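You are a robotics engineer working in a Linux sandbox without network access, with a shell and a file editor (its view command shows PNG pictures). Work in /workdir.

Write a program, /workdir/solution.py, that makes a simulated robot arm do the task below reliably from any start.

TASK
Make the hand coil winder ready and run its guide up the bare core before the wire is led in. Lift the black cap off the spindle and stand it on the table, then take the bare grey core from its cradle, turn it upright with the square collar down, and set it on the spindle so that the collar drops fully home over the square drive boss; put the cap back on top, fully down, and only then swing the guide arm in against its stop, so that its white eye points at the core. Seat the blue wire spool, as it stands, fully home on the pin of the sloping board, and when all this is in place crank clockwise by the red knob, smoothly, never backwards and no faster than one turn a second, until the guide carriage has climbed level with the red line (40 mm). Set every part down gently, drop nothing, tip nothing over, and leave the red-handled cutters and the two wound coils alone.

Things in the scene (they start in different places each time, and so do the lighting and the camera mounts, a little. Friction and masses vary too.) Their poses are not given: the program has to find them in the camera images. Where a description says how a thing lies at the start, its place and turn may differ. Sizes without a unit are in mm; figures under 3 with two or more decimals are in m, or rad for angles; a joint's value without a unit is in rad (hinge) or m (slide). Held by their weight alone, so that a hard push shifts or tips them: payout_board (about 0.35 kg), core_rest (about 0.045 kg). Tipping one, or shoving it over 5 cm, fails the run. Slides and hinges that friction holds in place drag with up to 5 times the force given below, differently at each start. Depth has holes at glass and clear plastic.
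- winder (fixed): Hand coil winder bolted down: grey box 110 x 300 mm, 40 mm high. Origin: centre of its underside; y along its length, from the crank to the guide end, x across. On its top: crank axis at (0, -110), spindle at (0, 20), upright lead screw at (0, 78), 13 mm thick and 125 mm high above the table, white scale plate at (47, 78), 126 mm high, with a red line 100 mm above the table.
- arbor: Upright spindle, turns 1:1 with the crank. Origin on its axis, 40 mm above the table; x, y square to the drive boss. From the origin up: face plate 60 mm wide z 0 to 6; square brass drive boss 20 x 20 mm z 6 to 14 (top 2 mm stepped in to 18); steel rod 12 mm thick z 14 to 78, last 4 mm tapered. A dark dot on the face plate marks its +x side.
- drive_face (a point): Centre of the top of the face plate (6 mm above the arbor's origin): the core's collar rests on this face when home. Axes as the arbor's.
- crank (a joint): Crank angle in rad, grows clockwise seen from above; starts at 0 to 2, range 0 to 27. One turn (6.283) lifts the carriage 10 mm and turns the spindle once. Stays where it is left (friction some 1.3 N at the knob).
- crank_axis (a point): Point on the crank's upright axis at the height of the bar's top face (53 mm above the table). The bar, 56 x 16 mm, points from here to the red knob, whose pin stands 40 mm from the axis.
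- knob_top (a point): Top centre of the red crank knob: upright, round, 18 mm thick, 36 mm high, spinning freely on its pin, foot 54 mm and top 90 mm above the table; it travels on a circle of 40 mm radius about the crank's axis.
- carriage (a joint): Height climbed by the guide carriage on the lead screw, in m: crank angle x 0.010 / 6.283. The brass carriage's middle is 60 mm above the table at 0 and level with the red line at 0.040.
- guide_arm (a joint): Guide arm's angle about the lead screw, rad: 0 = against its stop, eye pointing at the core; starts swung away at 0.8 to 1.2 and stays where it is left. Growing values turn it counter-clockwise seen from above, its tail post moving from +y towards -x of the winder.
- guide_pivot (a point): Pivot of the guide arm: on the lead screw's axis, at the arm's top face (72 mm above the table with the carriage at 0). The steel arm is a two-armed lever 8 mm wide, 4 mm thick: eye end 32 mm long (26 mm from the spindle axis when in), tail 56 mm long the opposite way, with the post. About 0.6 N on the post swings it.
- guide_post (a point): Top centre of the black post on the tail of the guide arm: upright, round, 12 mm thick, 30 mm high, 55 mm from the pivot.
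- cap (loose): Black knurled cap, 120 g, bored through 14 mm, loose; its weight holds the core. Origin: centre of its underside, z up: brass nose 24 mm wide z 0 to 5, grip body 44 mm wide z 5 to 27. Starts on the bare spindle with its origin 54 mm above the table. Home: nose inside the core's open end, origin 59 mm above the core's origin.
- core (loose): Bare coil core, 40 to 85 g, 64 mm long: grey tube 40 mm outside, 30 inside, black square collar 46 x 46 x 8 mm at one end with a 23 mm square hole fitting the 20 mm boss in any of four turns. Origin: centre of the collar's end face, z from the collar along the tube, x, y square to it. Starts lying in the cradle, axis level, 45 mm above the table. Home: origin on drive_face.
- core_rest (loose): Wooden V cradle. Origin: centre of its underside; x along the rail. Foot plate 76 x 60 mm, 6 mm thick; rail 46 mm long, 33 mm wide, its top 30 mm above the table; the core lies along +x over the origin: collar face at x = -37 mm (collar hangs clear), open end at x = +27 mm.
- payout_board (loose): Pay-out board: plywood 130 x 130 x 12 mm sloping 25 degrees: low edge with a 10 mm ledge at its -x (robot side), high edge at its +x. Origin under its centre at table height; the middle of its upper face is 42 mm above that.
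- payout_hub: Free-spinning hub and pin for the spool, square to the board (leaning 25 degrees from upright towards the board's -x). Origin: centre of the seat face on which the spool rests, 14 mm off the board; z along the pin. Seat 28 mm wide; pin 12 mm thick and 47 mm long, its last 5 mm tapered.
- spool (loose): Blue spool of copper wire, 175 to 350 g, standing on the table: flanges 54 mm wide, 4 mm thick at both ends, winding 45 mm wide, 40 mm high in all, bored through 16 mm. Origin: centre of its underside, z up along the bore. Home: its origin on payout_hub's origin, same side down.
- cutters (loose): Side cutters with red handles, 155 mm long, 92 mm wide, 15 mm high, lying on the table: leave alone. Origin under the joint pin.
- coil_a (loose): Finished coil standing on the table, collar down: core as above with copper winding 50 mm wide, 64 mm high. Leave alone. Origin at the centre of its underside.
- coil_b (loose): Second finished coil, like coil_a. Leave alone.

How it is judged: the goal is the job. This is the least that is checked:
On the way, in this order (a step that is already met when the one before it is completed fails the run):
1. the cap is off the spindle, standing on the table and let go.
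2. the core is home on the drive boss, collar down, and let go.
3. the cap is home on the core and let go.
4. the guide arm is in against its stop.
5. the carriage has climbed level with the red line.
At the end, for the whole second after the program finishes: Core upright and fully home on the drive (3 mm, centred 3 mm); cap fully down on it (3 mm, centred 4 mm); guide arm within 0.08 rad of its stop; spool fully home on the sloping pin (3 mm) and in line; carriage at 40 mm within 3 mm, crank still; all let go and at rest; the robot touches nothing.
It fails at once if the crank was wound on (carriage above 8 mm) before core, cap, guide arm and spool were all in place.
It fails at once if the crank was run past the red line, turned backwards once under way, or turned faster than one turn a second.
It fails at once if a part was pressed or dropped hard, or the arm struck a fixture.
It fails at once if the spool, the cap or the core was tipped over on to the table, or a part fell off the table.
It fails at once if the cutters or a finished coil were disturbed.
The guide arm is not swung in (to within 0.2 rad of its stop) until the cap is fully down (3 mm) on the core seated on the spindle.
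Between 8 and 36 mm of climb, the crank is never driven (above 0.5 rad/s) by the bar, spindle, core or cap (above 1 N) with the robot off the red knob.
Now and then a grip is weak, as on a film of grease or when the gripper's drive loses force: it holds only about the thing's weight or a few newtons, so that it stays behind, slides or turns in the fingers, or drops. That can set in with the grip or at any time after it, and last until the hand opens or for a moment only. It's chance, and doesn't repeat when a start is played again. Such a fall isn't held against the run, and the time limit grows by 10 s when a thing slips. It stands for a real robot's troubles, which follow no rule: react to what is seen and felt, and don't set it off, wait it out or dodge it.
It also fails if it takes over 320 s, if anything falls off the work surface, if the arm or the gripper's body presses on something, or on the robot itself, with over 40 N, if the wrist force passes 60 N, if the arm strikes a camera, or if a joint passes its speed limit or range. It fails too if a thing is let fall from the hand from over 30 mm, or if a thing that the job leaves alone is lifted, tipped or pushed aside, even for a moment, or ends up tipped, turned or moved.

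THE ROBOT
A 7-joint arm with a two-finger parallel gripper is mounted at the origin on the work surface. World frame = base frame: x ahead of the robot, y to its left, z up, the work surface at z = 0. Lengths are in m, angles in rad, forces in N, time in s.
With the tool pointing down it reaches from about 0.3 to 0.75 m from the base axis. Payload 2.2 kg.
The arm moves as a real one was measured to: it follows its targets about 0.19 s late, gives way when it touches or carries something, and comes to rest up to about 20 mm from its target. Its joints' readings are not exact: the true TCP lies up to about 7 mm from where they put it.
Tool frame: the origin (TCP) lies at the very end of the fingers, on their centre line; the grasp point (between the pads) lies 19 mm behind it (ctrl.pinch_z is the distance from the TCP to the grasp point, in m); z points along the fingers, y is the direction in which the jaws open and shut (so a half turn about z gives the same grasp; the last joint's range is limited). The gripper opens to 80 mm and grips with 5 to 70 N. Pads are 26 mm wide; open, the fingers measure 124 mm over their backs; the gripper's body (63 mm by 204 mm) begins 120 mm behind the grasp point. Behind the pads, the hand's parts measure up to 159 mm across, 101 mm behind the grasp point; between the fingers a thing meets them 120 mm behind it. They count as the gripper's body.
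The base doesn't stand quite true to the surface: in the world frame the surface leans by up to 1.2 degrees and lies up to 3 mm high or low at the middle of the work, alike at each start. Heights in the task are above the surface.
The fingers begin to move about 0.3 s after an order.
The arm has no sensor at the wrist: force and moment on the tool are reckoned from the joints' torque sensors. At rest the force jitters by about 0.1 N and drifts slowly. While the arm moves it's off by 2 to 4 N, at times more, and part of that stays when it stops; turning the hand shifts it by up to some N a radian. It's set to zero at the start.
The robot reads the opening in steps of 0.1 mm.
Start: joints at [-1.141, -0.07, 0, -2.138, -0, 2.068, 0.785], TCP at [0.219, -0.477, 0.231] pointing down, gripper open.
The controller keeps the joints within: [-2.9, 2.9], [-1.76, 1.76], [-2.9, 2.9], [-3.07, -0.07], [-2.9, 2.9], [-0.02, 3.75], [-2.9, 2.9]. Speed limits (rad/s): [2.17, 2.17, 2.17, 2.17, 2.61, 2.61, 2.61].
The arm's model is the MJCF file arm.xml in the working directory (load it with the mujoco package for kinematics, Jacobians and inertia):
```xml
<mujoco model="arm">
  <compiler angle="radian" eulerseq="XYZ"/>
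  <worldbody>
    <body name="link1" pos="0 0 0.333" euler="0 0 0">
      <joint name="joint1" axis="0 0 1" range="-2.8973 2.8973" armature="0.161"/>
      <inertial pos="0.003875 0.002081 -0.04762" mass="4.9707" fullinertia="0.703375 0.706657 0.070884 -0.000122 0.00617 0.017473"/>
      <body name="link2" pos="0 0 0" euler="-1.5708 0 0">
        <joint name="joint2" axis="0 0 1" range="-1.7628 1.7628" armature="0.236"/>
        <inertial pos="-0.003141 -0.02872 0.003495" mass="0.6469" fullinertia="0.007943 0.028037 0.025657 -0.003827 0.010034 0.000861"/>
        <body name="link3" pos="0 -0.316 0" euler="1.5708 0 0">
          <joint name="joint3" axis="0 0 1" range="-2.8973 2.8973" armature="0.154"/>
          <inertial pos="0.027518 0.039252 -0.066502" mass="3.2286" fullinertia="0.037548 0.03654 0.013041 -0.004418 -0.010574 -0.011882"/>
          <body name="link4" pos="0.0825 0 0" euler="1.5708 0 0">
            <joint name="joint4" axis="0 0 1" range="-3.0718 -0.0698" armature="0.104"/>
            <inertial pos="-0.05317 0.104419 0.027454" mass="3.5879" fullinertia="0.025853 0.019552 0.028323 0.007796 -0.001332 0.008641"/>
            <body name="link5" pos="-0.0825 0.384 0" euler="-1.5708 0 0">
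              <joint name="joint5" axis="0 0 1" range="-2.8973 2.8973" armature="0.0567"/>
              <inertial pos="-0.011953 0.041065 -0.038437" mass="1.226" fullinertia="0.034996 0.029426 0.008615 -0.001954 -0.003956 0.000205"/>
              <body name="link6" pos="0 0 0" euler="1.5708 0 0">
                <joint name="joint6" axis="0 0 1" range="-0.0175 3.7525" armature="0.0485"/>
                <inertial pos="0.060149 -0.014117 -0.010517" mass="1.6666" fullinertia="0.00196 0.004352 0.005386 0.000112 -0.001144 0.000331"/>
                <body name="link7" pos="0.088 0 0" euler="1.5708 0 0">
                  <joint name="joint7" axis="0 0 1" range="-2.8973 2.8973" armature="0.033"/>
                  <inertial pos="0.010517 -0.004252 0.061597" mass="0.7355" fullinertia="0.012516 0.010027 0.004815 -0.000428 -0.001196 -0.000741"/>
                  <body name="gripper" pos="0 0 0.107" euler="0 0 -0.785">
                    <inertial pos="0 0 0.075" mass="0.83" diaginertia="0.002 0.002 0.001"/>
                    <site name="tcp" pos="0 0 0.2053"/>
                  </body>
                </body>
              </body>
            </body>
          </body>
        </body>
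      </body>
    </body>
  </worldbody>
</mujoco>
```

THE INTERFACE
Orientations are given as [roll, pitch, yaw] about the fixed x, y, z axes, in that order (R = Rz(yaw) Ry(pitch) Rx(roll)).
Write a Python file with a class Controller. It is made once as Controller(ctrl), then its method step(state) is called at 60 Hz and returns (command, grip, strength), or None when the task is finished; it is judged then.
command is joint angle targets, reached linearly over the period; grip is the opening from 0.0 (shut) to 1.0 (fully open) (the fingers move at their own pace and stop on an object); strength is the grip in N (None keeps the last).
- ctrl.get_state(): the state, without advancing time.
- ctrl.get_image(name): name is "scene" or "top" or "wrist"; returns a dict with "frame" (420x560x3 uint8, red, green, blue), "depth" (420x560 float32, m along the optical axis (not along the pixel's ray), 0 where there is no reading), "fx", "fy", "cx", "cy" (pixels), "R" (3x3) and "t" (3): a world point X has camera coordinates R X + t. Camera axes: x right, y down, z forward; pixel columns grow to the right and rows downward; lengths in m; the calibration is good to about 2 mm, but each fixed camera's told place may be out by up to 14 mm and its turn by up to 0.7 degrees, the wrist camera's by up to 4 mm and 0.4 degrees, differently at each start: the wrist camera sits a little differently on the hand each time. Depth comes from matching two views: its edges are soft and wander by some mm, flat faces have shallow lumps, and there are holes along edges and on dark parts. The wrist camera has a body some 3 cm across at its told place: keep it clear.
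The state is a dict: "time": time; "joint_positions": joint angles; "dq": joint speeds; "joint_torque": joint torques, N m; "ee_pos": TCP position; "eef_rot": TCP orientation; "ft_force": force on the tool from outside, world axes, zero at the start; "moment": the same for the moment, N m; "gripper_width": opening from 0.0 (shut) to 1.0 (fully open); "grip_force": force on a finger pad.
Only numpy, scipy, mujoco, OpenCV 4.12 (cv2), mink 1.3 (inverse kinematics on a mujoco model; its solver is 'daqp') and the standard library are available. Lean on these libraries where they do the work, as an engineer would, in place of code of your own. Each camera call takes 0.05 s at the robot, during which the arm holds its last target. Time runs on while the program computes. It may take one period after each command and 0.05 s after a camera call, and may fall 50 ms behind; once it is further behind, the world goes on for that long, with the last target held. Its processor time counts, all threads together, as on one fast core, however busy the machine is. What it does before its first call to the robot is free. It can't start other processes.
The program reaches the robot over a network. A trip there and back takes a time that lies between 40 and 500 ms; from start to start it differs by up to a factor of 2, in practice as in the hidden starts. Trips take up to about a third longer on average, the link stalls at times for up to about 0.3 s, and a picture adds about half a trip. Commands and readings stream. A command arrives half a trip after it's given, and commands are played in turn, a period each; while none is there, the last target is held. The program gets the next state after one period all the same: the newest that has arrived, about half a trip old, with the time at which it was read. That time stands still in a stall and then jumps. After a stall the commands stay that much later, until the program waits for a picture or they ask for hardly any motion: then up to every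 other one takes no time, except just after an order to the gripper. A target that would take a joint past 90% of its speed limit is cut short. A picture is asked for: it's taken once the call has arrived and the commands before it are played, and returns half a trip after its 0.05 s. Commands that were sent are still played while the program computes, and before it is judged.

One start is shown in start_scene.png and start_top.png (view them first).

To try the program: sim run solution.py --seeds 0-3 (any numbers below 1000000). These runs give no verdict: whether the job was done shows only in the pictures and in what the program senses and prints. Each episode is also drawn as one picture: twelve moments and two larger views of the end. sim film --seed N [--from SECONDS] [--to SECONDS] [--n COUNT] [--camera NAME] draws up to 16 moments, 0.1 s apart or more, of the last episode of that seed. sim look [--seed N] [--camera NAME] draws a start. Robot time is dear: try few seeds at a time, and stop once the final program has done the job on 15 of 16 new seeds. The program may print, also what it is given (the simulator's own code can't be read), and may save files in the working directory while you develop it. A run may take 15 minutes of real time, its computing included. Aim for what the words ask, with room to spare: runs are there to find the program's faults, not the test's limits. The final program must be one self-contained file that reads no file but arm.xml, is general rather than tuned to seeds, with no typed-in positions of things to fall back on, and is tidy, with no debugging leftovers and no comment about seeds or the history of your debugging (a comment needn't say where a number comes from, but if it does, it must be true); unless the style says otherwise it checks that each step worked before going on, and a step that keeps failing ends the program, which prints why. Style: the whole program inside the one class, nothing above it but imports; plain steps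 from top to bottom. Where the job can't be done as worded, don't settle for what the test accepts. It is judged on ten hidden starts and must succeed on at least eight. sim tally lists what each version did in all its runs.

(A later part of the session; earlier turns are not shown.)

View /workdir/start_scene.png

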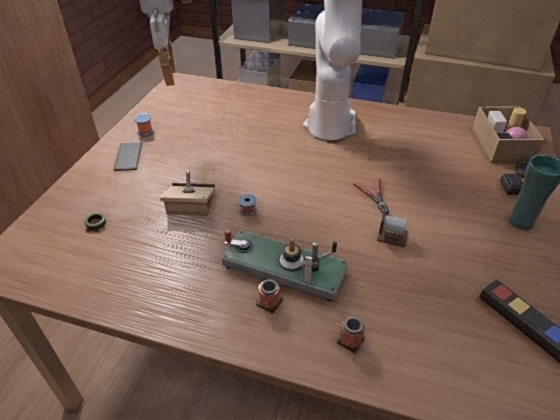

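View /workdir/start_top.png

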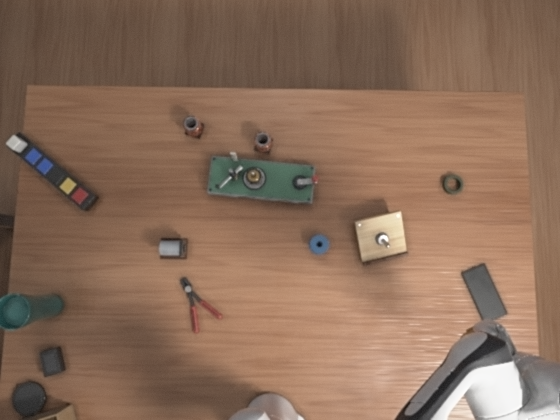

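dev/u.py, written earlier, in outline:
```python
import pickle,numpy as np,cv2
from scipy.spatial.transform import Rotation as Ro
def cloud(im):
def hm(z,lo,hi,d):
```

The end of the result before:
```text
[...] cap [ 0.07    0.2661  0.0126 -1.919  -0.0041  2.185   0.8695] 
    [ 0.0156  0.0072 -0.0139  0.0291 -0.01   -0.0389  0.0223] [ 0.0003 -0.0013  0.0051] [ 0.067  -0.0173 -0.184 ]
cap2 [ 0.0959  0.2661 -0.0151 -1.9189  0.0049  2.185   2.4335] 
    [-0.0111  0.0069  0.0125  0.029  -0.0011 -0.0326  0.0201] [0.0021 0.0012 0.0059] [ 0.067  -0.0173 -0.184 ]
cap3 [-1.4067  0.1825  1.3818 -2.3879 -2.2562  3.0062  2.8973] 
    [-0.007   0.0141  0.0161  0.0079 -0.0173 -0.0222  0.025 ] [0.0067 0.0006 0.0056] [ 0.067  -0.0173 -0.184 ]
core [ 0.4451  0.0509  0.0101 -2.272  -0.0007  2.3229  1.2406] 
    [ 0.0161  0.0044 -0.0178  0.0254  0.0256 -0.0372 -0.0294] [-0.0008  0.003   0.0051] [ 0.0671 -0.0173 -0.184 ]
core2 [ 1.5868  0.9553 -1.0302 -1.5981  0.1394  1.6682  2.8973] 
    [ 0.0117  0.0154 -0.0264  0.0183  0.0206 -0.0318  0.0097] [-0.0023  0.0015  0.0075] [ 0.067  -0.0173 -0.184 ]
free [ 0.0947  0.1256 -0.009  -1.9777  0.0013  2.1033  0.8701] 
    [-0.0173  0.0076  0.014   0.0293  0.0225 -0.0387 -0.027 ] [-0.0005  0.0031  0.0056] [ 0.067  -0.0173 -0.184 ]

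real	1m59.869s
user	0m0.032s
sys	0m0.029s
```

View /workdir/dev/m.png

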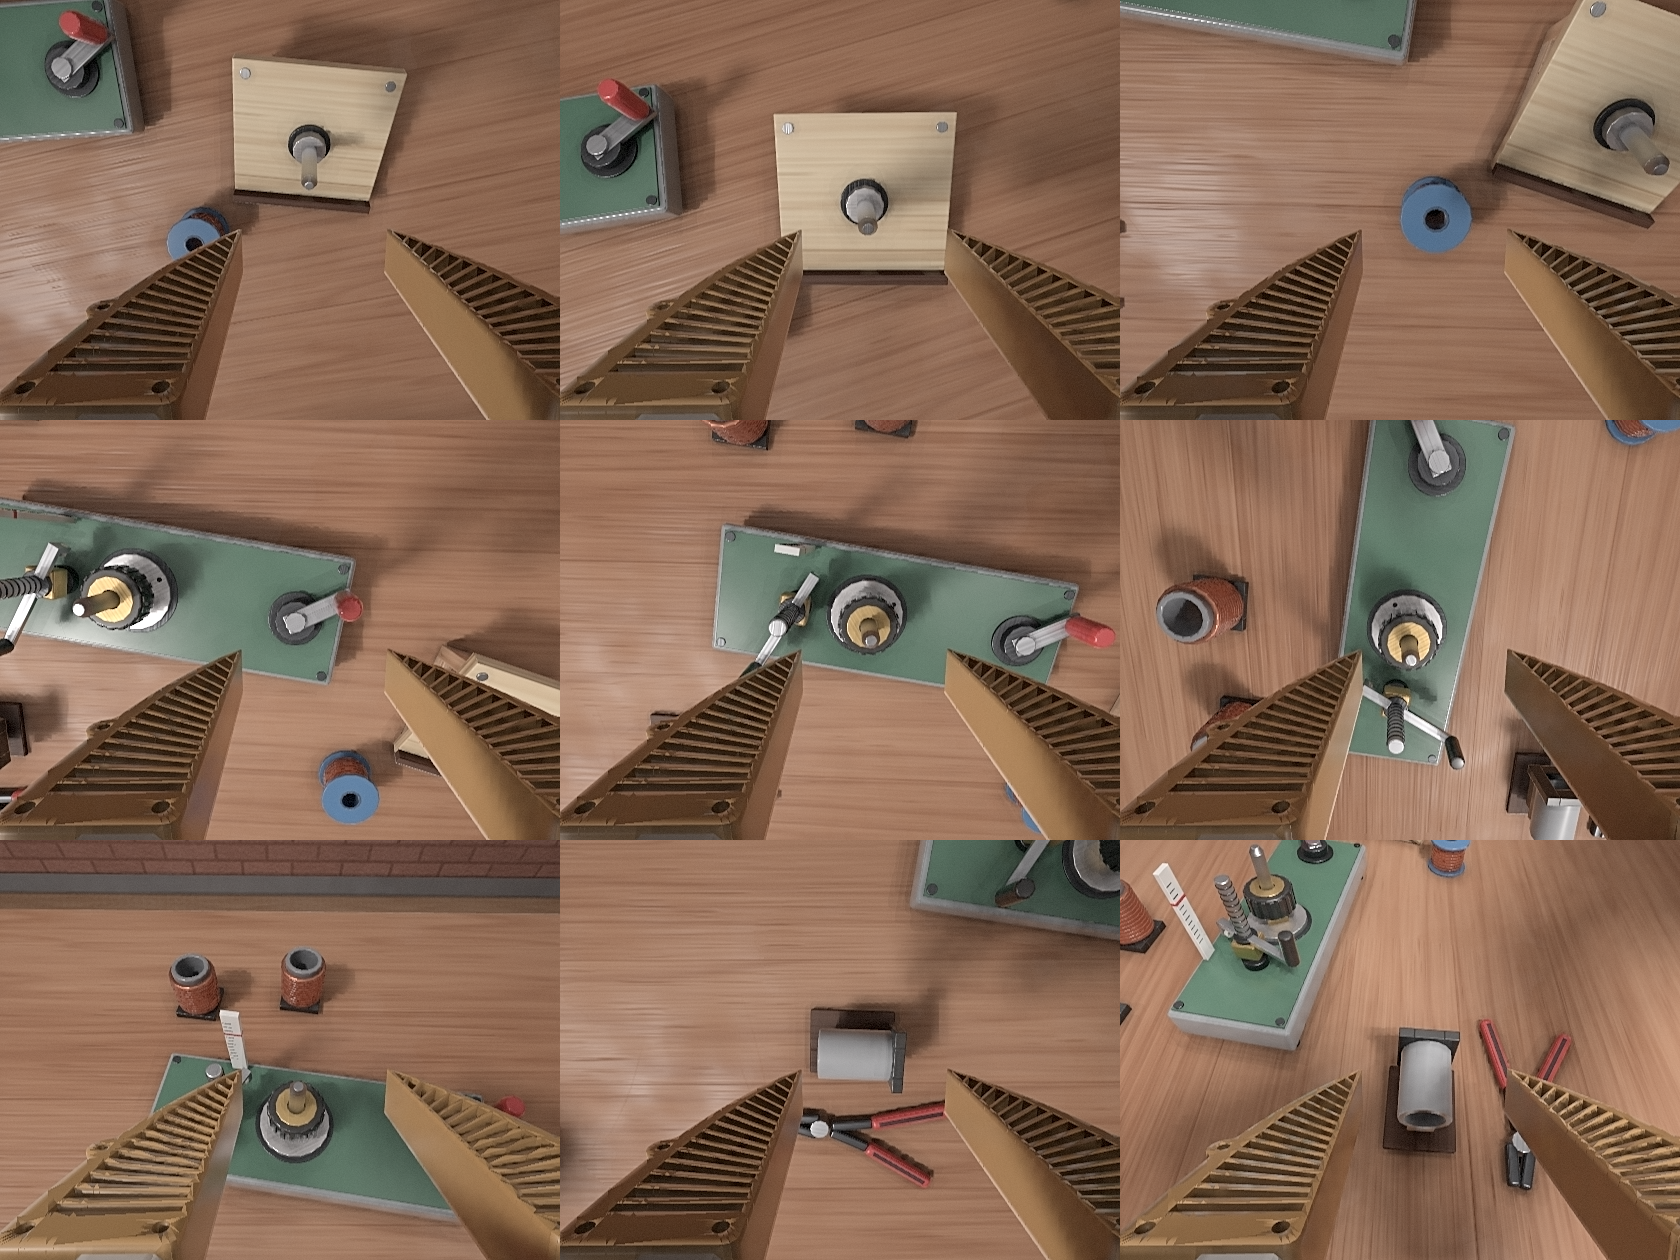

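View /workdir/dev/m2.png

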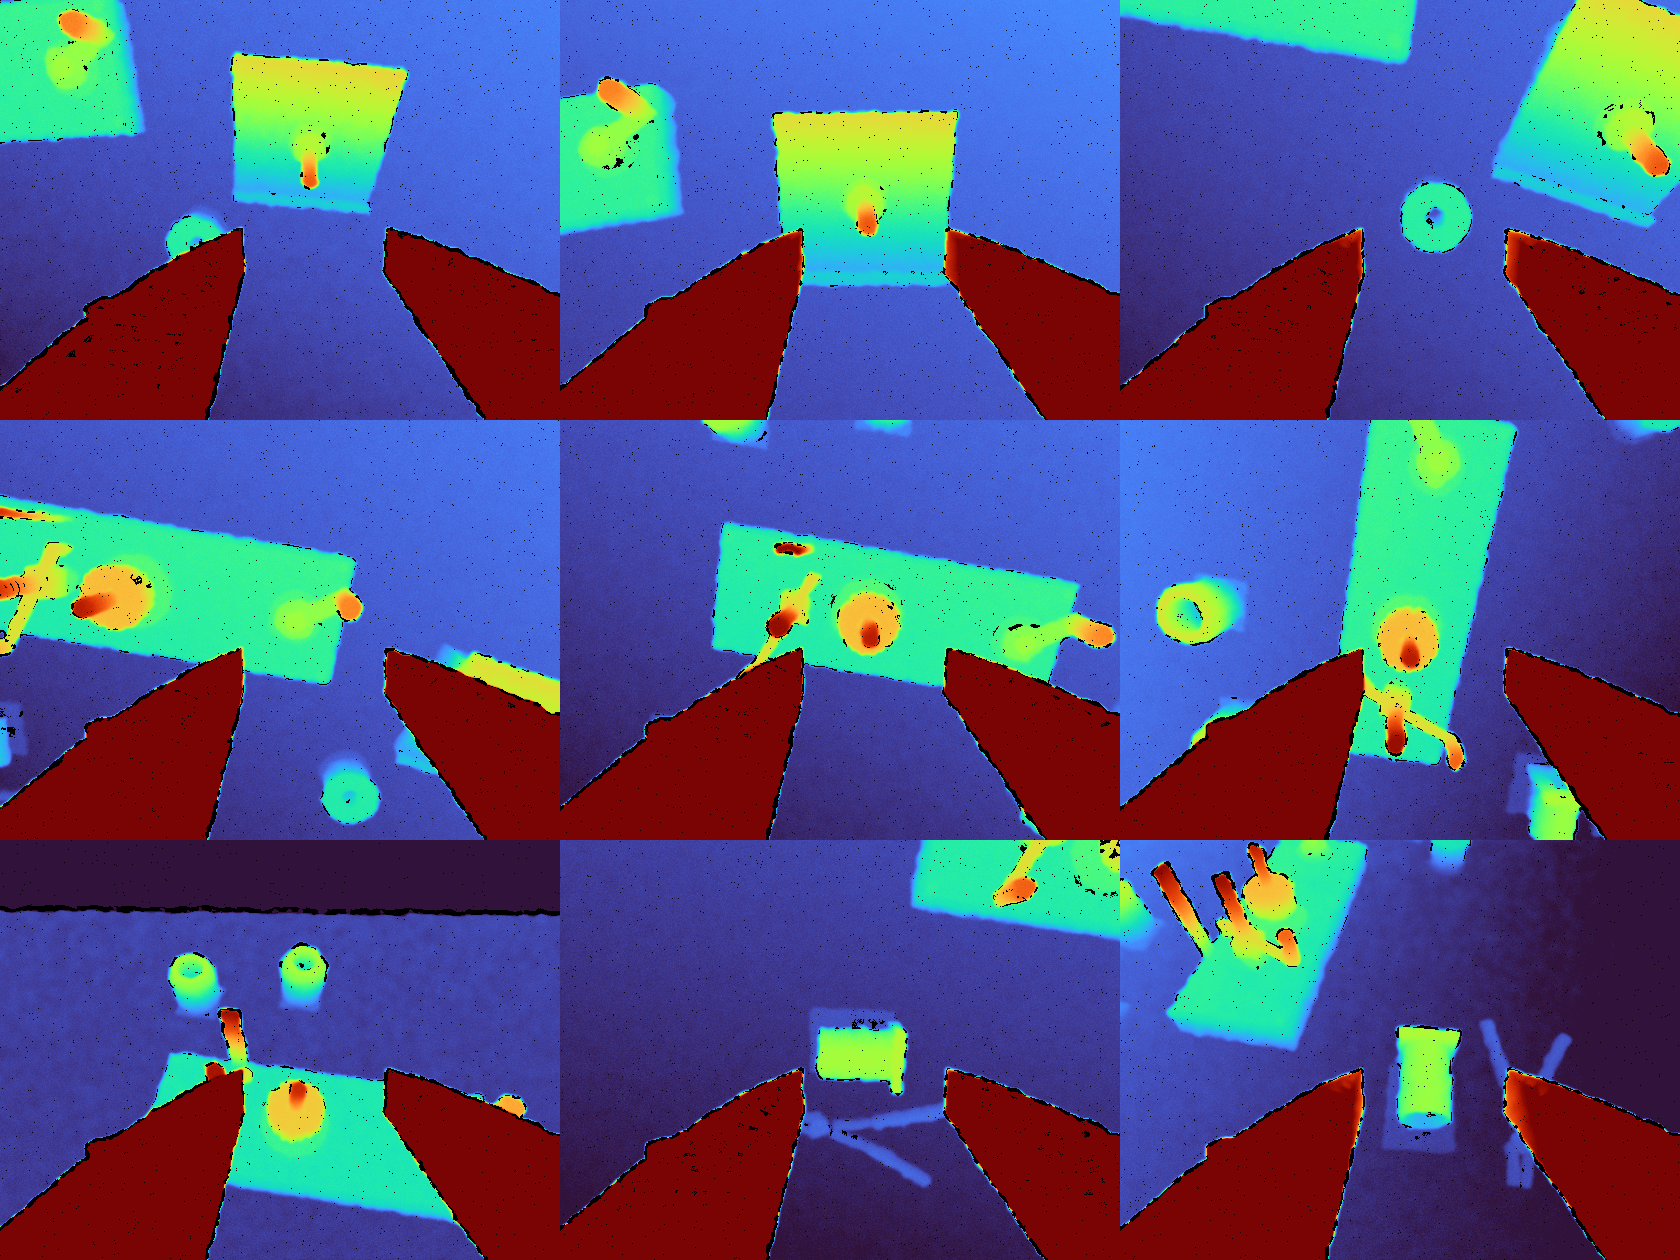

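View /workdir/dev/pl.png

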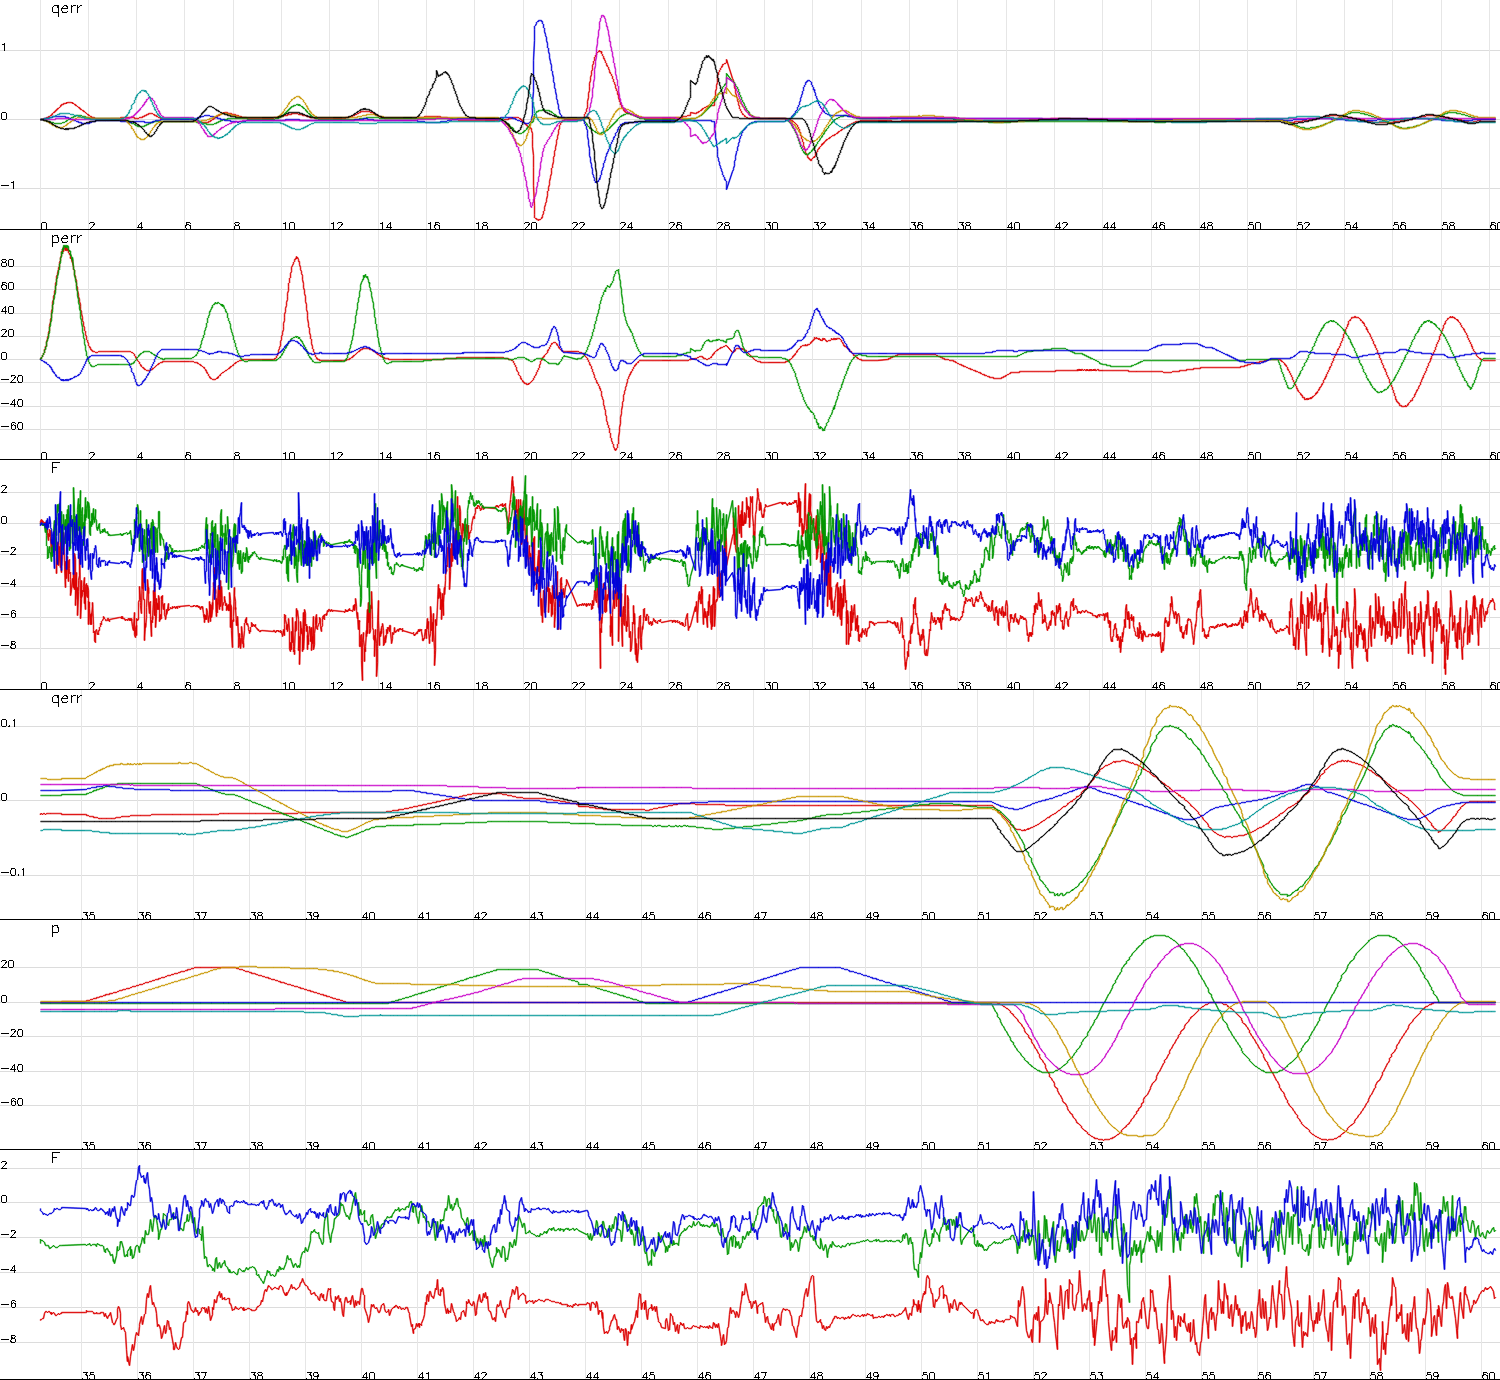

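```bash
cd /workdir; cat > dev/id.py <<'E'
from u import *
import mujoco
from scipy.signal import savgol_filter
from scipy.optimize import least_squares
log,ims=pickle.load(open('dev/d1.pkl','rb'))
t=np.array([l[0]['time'] for l in log]);g=lambda k:np.array([l[0][k] for l in log])
qc=np.array([l[1] for l in log]);q=g('joint_positions');dq=g('dq')
print(np.unique(np.round(np.diff(t),3),return_counts=True))
cuts=[0]+[np.searchsorted(t,s['time']-.01) for _,_,s in ims]+[len(t)]
m=mujoco.MjModel.from_xml_path('arm.xml');d=mujoco.MjData(m)
print(cuts)
for a,b in zip(cuts,cuts[1:]): 
    off=t[a:b]-np.arange(b-a)/60-t[a]; print(a,b,np.percentile(off,[0,10,50,90,100]))
_,iu=np.unique(t,return_index=True)
T=np.arange(0,t[-1],1/60);Q=np.array([np.interp(T,t[iu],q[iu,j]) for j in range(7)]).T
V=np.array([np.interp(T,t[iu],dq[iu,j]) for j in range(7)]).T
V=savgol_filter(V,7,2,axis=0);A=savgol_filter(V,9,2,deriv=1,delta=1/60,axis=0)
tau=[];JJ=[];G=[]
for k in range(len(T)):
    d.qpos[:]=Q[k];d.qvel[:]=0;mujoco.mj_forward(m,d);g0=d.qfrc_bias.copy()
    d.qvel[:]=V[k];d.qacc[:]=A[k];mujoco.mj_inverse(m,d);tau.append(d.qfrc_inverse-g0-d.qfrc_constraint*0);G.append(g0)
    jp=np.zeros((3,7));jr=jp.copy();pt=d.xpos[m.body('gripper').id].copy();mujoco.mj_jac(m,d,jp,jr,pt,m.body('gripper').id);JJ.append([jp.T@jp,jr.T@jr])
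tau=np.array(tau);JJ=np.array(JJ);G=np.array(G)
ok=~(((T>19.5)&(T<24.5))|((T>26.5)&(T<30)))
def cmd(de):
    tc=np.concatenate([t[a]+np.arange(b-a)/60+de[i] for i,(a,b) in enumerate(zip(cuts,cuts[1:]))]);tc=np.maximum.accumulate(tc)
    return np.array([np.interp(T,tc,qc[:,j]) for j in range(7)]).T
def net(x):
    Kq,Kx,Dq,Dx,f,b,de=np.split(x,[7,9,16,18,25,32])
    e=cmd(de)-Q
    u=Kq*e+np.einsum('k,nkij,nj->ni',Kx,JJ,e)-Dq*V-np.einsum('k,nkij,nj->ni',Dx,JJ,V)-tau-b
    return u,f
x0=np.r_[40,30,50,25,35,25,10,750,15,4,6,5,5,3,2,1,37,2,np.ones(7),np.zeros(7),np.full(len(cuts)-1,.28)]
M=(abs(V)>.02)&ok[:,None]
def res(x):
    u,f=net(x);return np.r_[(u-f*np.sign(V))[M],300*(x[:7]/x0[:7]-1)]
r=least_squares(res,x0,loss='soft_l1',f_scale=.2,x_scale=np.maximum(abs(x0),.3))
for n,v in zip('Kq Kx Dq Dx f b de'.split(),np.split(r.x,[7,9,16,18,25,32])):print(n,v)
print(np.median(abs(r.fun)))
u,f=net(r.x);u[~ok]=np.nan
plot([(f'j{j+1}',T,np.c_[u[:,j].clip(-3,3),(V[:,j]*20).clip(-1,1)]) for j in range(7)],'dev/pl.png',H=200)
E
python dev/id.py
```

View /workdir/dev/pl.png

```text
(array([0.   , 0.008, 0.017, 0.025, 0.033, 0.067, 0.1  , 0.142, 0.15 , 0.208, 0.267, 0.408, 0.417, 0.425, 0.475, 0.558]), array([ 105,  601, 2036,  531,   82,    1,    1,    1,    1,    1,    1,    4,    2,    2,    1,    1]))
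[0, np.int64(181), np.int64(331), np.int64(511), np.int64(661), np.int64(811), np.int64(991), np.int64(1171), np.int64(1381), np.int64(1621), np.int64(1861), 3372]
0 181 [-0.125  -0.1167 -0.1084 -0.1083  0.    ]
181 331 [-0.0167 -0.0083  0.      0.0001  0.0001]
331 511 [-0.0084 -0.      0.0083  0.0084  0.0084]
511 661 [-0.0167 -0.0084 -0.0083  0.      0.    ]
661 811 [-0.0083 -0.0008  0.0083  0.0084  0.0084]
811 991 [-0.0833 -0.0166  0.      0.0001  0.0001]
991 1171 [-0.0167 -0.0084 -0.0083  0.      0.    ]
1171 1381 [-0.0083  0.      0.0083  0.0084  0.0084]
1381 1621 [-0.2416 -0.025   0.      0.0084  0.0084]
1621 1861 [-0.0167 -0.0166 -0.      0.      0.    ]
1861 3372 [-0.1334 -0.0084 -0.0001  0.      0.    ]
Kq [39.9987 29.9996 49.9985 24.9975 34.998  24.9992  9.9994]
Kx [329.091   10.6351]
Dq [5.3292 6.938  5.3871 5.7241 3.7389 2.3649 1.0266]
Dx [33.1766  1.61  ]
f [0.7646 0.9885 0.6844 0.9112 0.738  0.7892 0.3963]
b [ 0.0187 -1.4519 -0.0584  0.6797  0.1392 -0.0663  0.0292]
de [0.2087 0.3176 0.3192 0.313  0.3167 0.3588 0.3128 0.3151 1.1639 0.3241 0.3158]
0.04514588884529436
```

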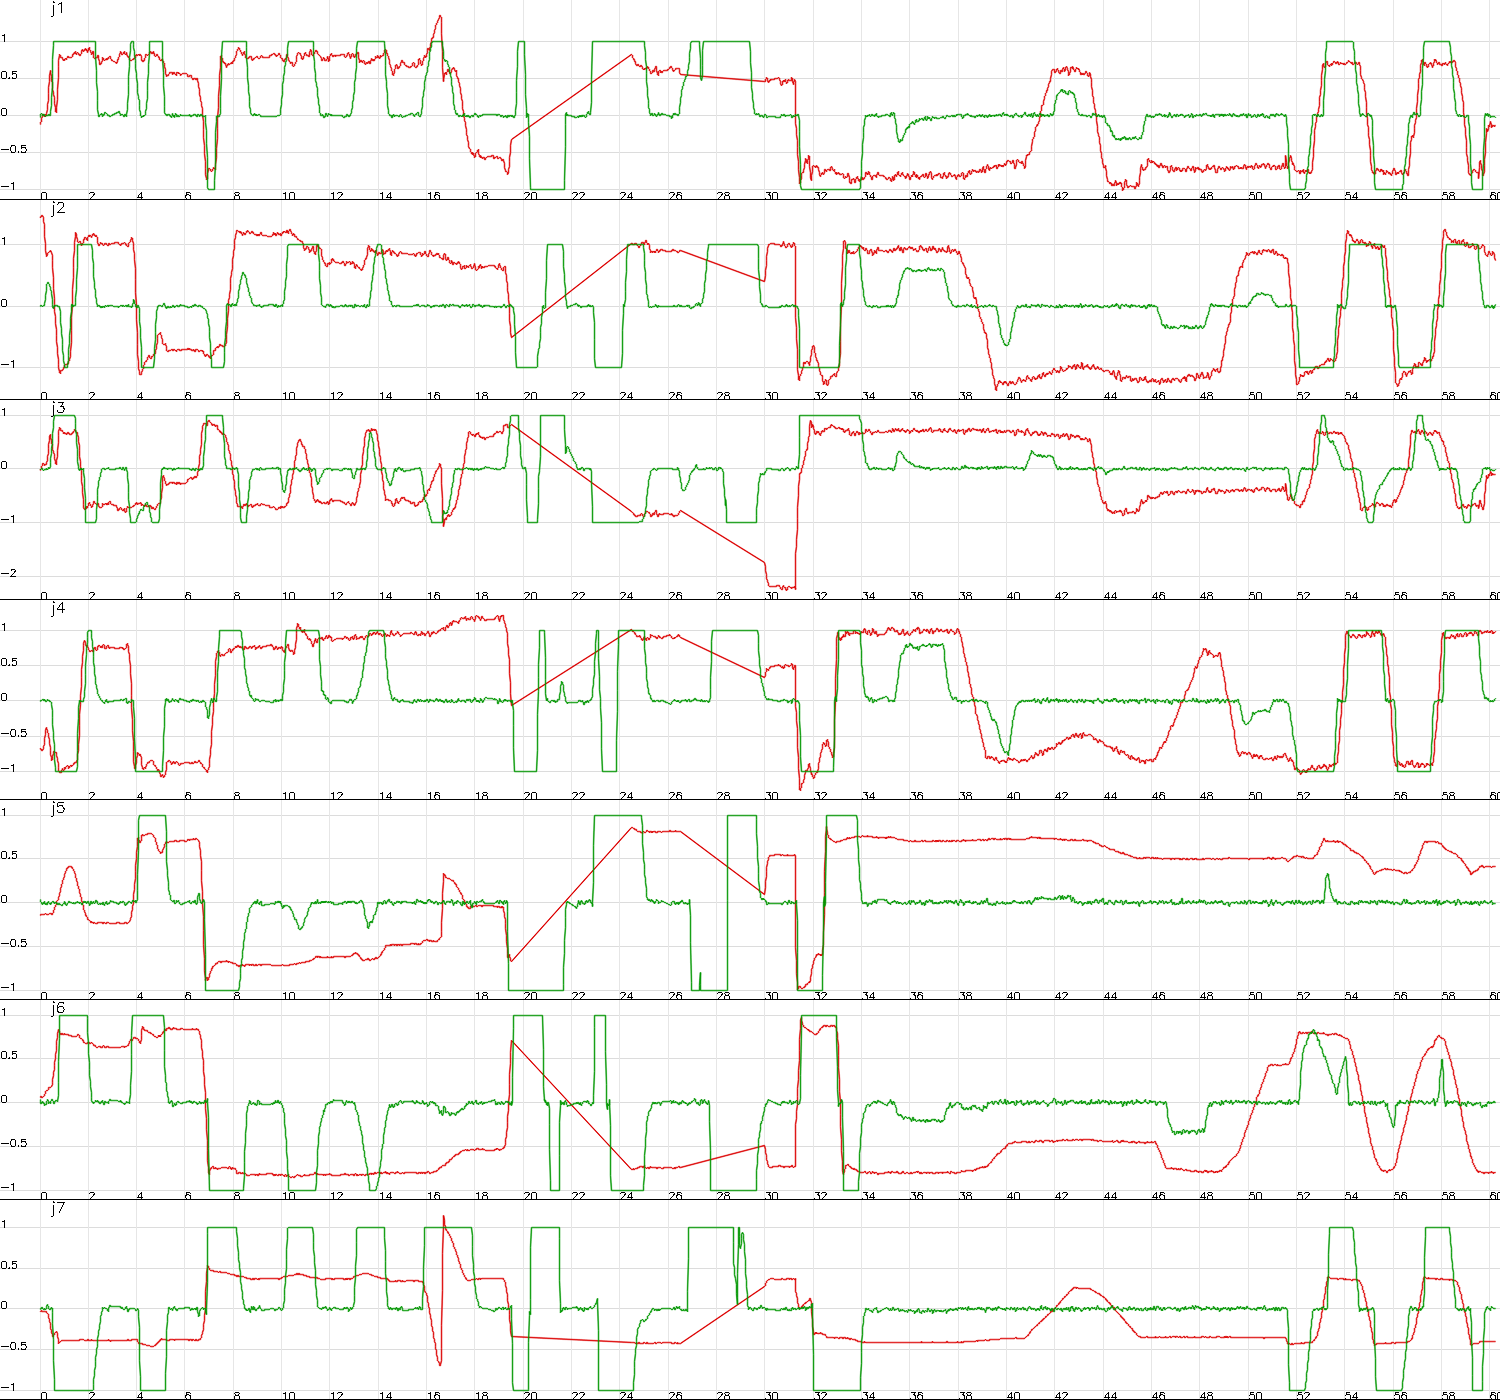

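```bash
cd /workdir; cat > dev/id2.py <<'E'
exec(open('dev/id.py').read().split('x0=np.r_')[0])
JP=[];JR=[];RR=[]
for k in range(len(T)):
    d.qpos[:]=Q[k];mujoco.mj_forward(m,d);jp=np.zeros((3,7));jr=jp.copy();b=m.body('gripper').id
    mujoco.mj_jac(m,d,jp,jr,d.xpos[b].copy(),b);JP.append(jp);JR.append(jr);RR.append(d.xmat[b].reshape(3,3).copy())
JP,JR,RR=map(np.array,(JP,JR,RR))
ok&=~((T>16)&(T<17.5))&(T>.8)
names='Kq Kx Dq Dx f b pay off arm de'.split();sp=np.cumsum([7,2,7,2,7,7,4,1,7])
def net(x):
    Kq,Kx,Dq,Dx,f,b,pay,off,arm,de=np.split(x,sp)
    e=cmd(de)-Q
    J=JP+np.cross(JR,RR[:,:,2:]*off,axis=1)
    JJ=np.stack([J.transpose(0,2,1)@J,JR.transpose(0,2,1)@JR],1)
    u=Kq*e+np.einsum('k,nkij,nj->ni',Kx,JJ,e)-Dq*V-np.einsum('k,nkij,nj->ni',Dx,JJ,V)-tau-b-arm*A
    u-=JP[:,2]*pay[0]+np.einsum('nij,ni->nj',JR,np.cross(RR@pay[1:],[0,0,1.]))
    return u,f
M=(abs(V)>.02)&ok[:,None]
for wb in (0.1,30):
  x0=np.r_[40,30,50,25,35,25,10,400,15,4,6,5,5,3,2,1,37,2,np.ones(7),np.zeros(7+4+1+7),np.full(len(cuts)-1,.31)]
  def res(x):
    u,f=net(x);return np.r_[(u-f*np.sign(V))[M],3000*(x[6:7]/x0[6:7]-1),wb*x[25:32]]
  r=least_squares(res,x0,loss='soft_l1',f_scale=.2,x_scale=np.maximum(abs(x0),.3))
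  for n,v in zip(names,np.split(r.x,sp)):print(n,v)
  print(np.median(abs(r.fun)))
  if wb<1:
    u,f=net(r.x);u[~ok]=np.nan
    plot([(f'j{j+1}',T,np.c_[u[:,j].clip(-3,3),(V[:,j]*20).clip(-1,1)]) for j in range(7)],'dev/pl.png',H=200)
    for j in range(7):print(j,[round(float(np.nanmedian((u[:,j]*np.sign(V[:,j]))[(abs(V[:,j])>a)&(abs(V[:,j])<b)])),2) for a,b in ((.006,.015),(.015,.04),(.04,.1),(.1,.3),(.3,2))])
print('noise',q[-30:].std(0),dq[-30:].std(0))
E
python dev/id2.py 2>/dev/null| tail -31
cat > dev/a3.py <<'E'
from u import *
log,ims=pickle.load(open('dev/d1.pkl','rb'));I={n:(im,st) for n,im,st in ims}
def z(n,u,v,w=70,k=4):
    return cv2.resize(I[n][0]['frame'][v-w:v+w,u-w:u+w,::-1],None,fx=k,fy=k,interpolation=cv2.INTER_CUBIC)
cv2.imwrite('dev/m.png',np.vstack([np.hstack([z('hub2',305,200),z('spool',490,140),z('spool',315,215)]),np.hstack([z('cap',295,195),z('cap2',290,290),z('core2',140,80)]),np.hstack([z('core',300,210),z('core2',305,245),z('crank',315,190)])]))
E
python dev/a3.py
```

View /workdir/dev/m.png

```text
1861 3372 [-0.1334 -0.0084 -0.0001  0.      0.    ]
Kq [36.5562 26.8369 47.6439 21.7902 26.6514 28.6994 10.    ]
Kx [382.7004  12.8668]
Dq [4.7296 6.1114 5.1539 5.1186 2.5454 2.4224 0.9885]
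Dx [35.6456  1.7409]
f [0.7186 1.0066 0.6773 0.8682 0.5376 0.9093 0.4272]
b [ 0.0165 -0.2654 -0.023  -0.2617  0.0922 -0.136   0.0199]
pay [ 2.8024 -0.2147 -0.1179  0.1096]
off [0.0109]
arm [-0.0265 -0.0492  0.0211 -0.0375 -0.0061  0.0027 -0.0027]
de [ 0.2198  0.3262  0.3295  0.3248  0.3267  0.3428  0.3227  0.3272 -2.9129  0.329   0.3294]
0.01780976501767051
0 [0.73, 0.74, 0.72, 0.72, 0.71]
1 [1.06, 1.04, 1.01, 1.0, 1.02]
2 [0.68, 0.67, 0.68, 0.66, 0.68]
3 [0.89, 0.88, 0.87, 0.87, 0.87]
4 [0.54, 0.54, 0.54, 0.54, 0.54]
5 [0.91, 0.92, 0.91, 0.91, 0.9]
6 [0.43, 0.42, 0.43, 0.43, 0.43]
Kq [35.4616 20.2654 45.8827 20.2478 24.8203 25.634  10.    ]
Kx [379.8422  12.6794]
Dq [4.5897 4.8785 4.9681 4.7939 2.3234 2.0821 1.0096]
Dx [35.4131  1.6632]
f [0.7063 0.8851 0.6516 0.8202 0.5017 0.824  0.4233]
b [ 0.0027 -0.0982 -0.0148 -0.3019  0.0668 -0.0711  0.0094]
pay [ 3.0342 -0.2764 -0.1171  0.1771]
off [0.0063]
arm [-0.0303 -0.1731  0.0115 -0.0691 -0.0147 -0.0043 -0.0016]
de [0.2205 0.3283 0.3307 0.3258 0.3274 0.3453 0.3238 0.3275 0.775  0.3287 0.3301]
0.01916000255678807
noise [0.0002 0.     0.     0.0001 0.     0.0001 0.0001] [0.0057 0.0013 0.0018 0.0017 0.0011 0.0012 0.0049]
```

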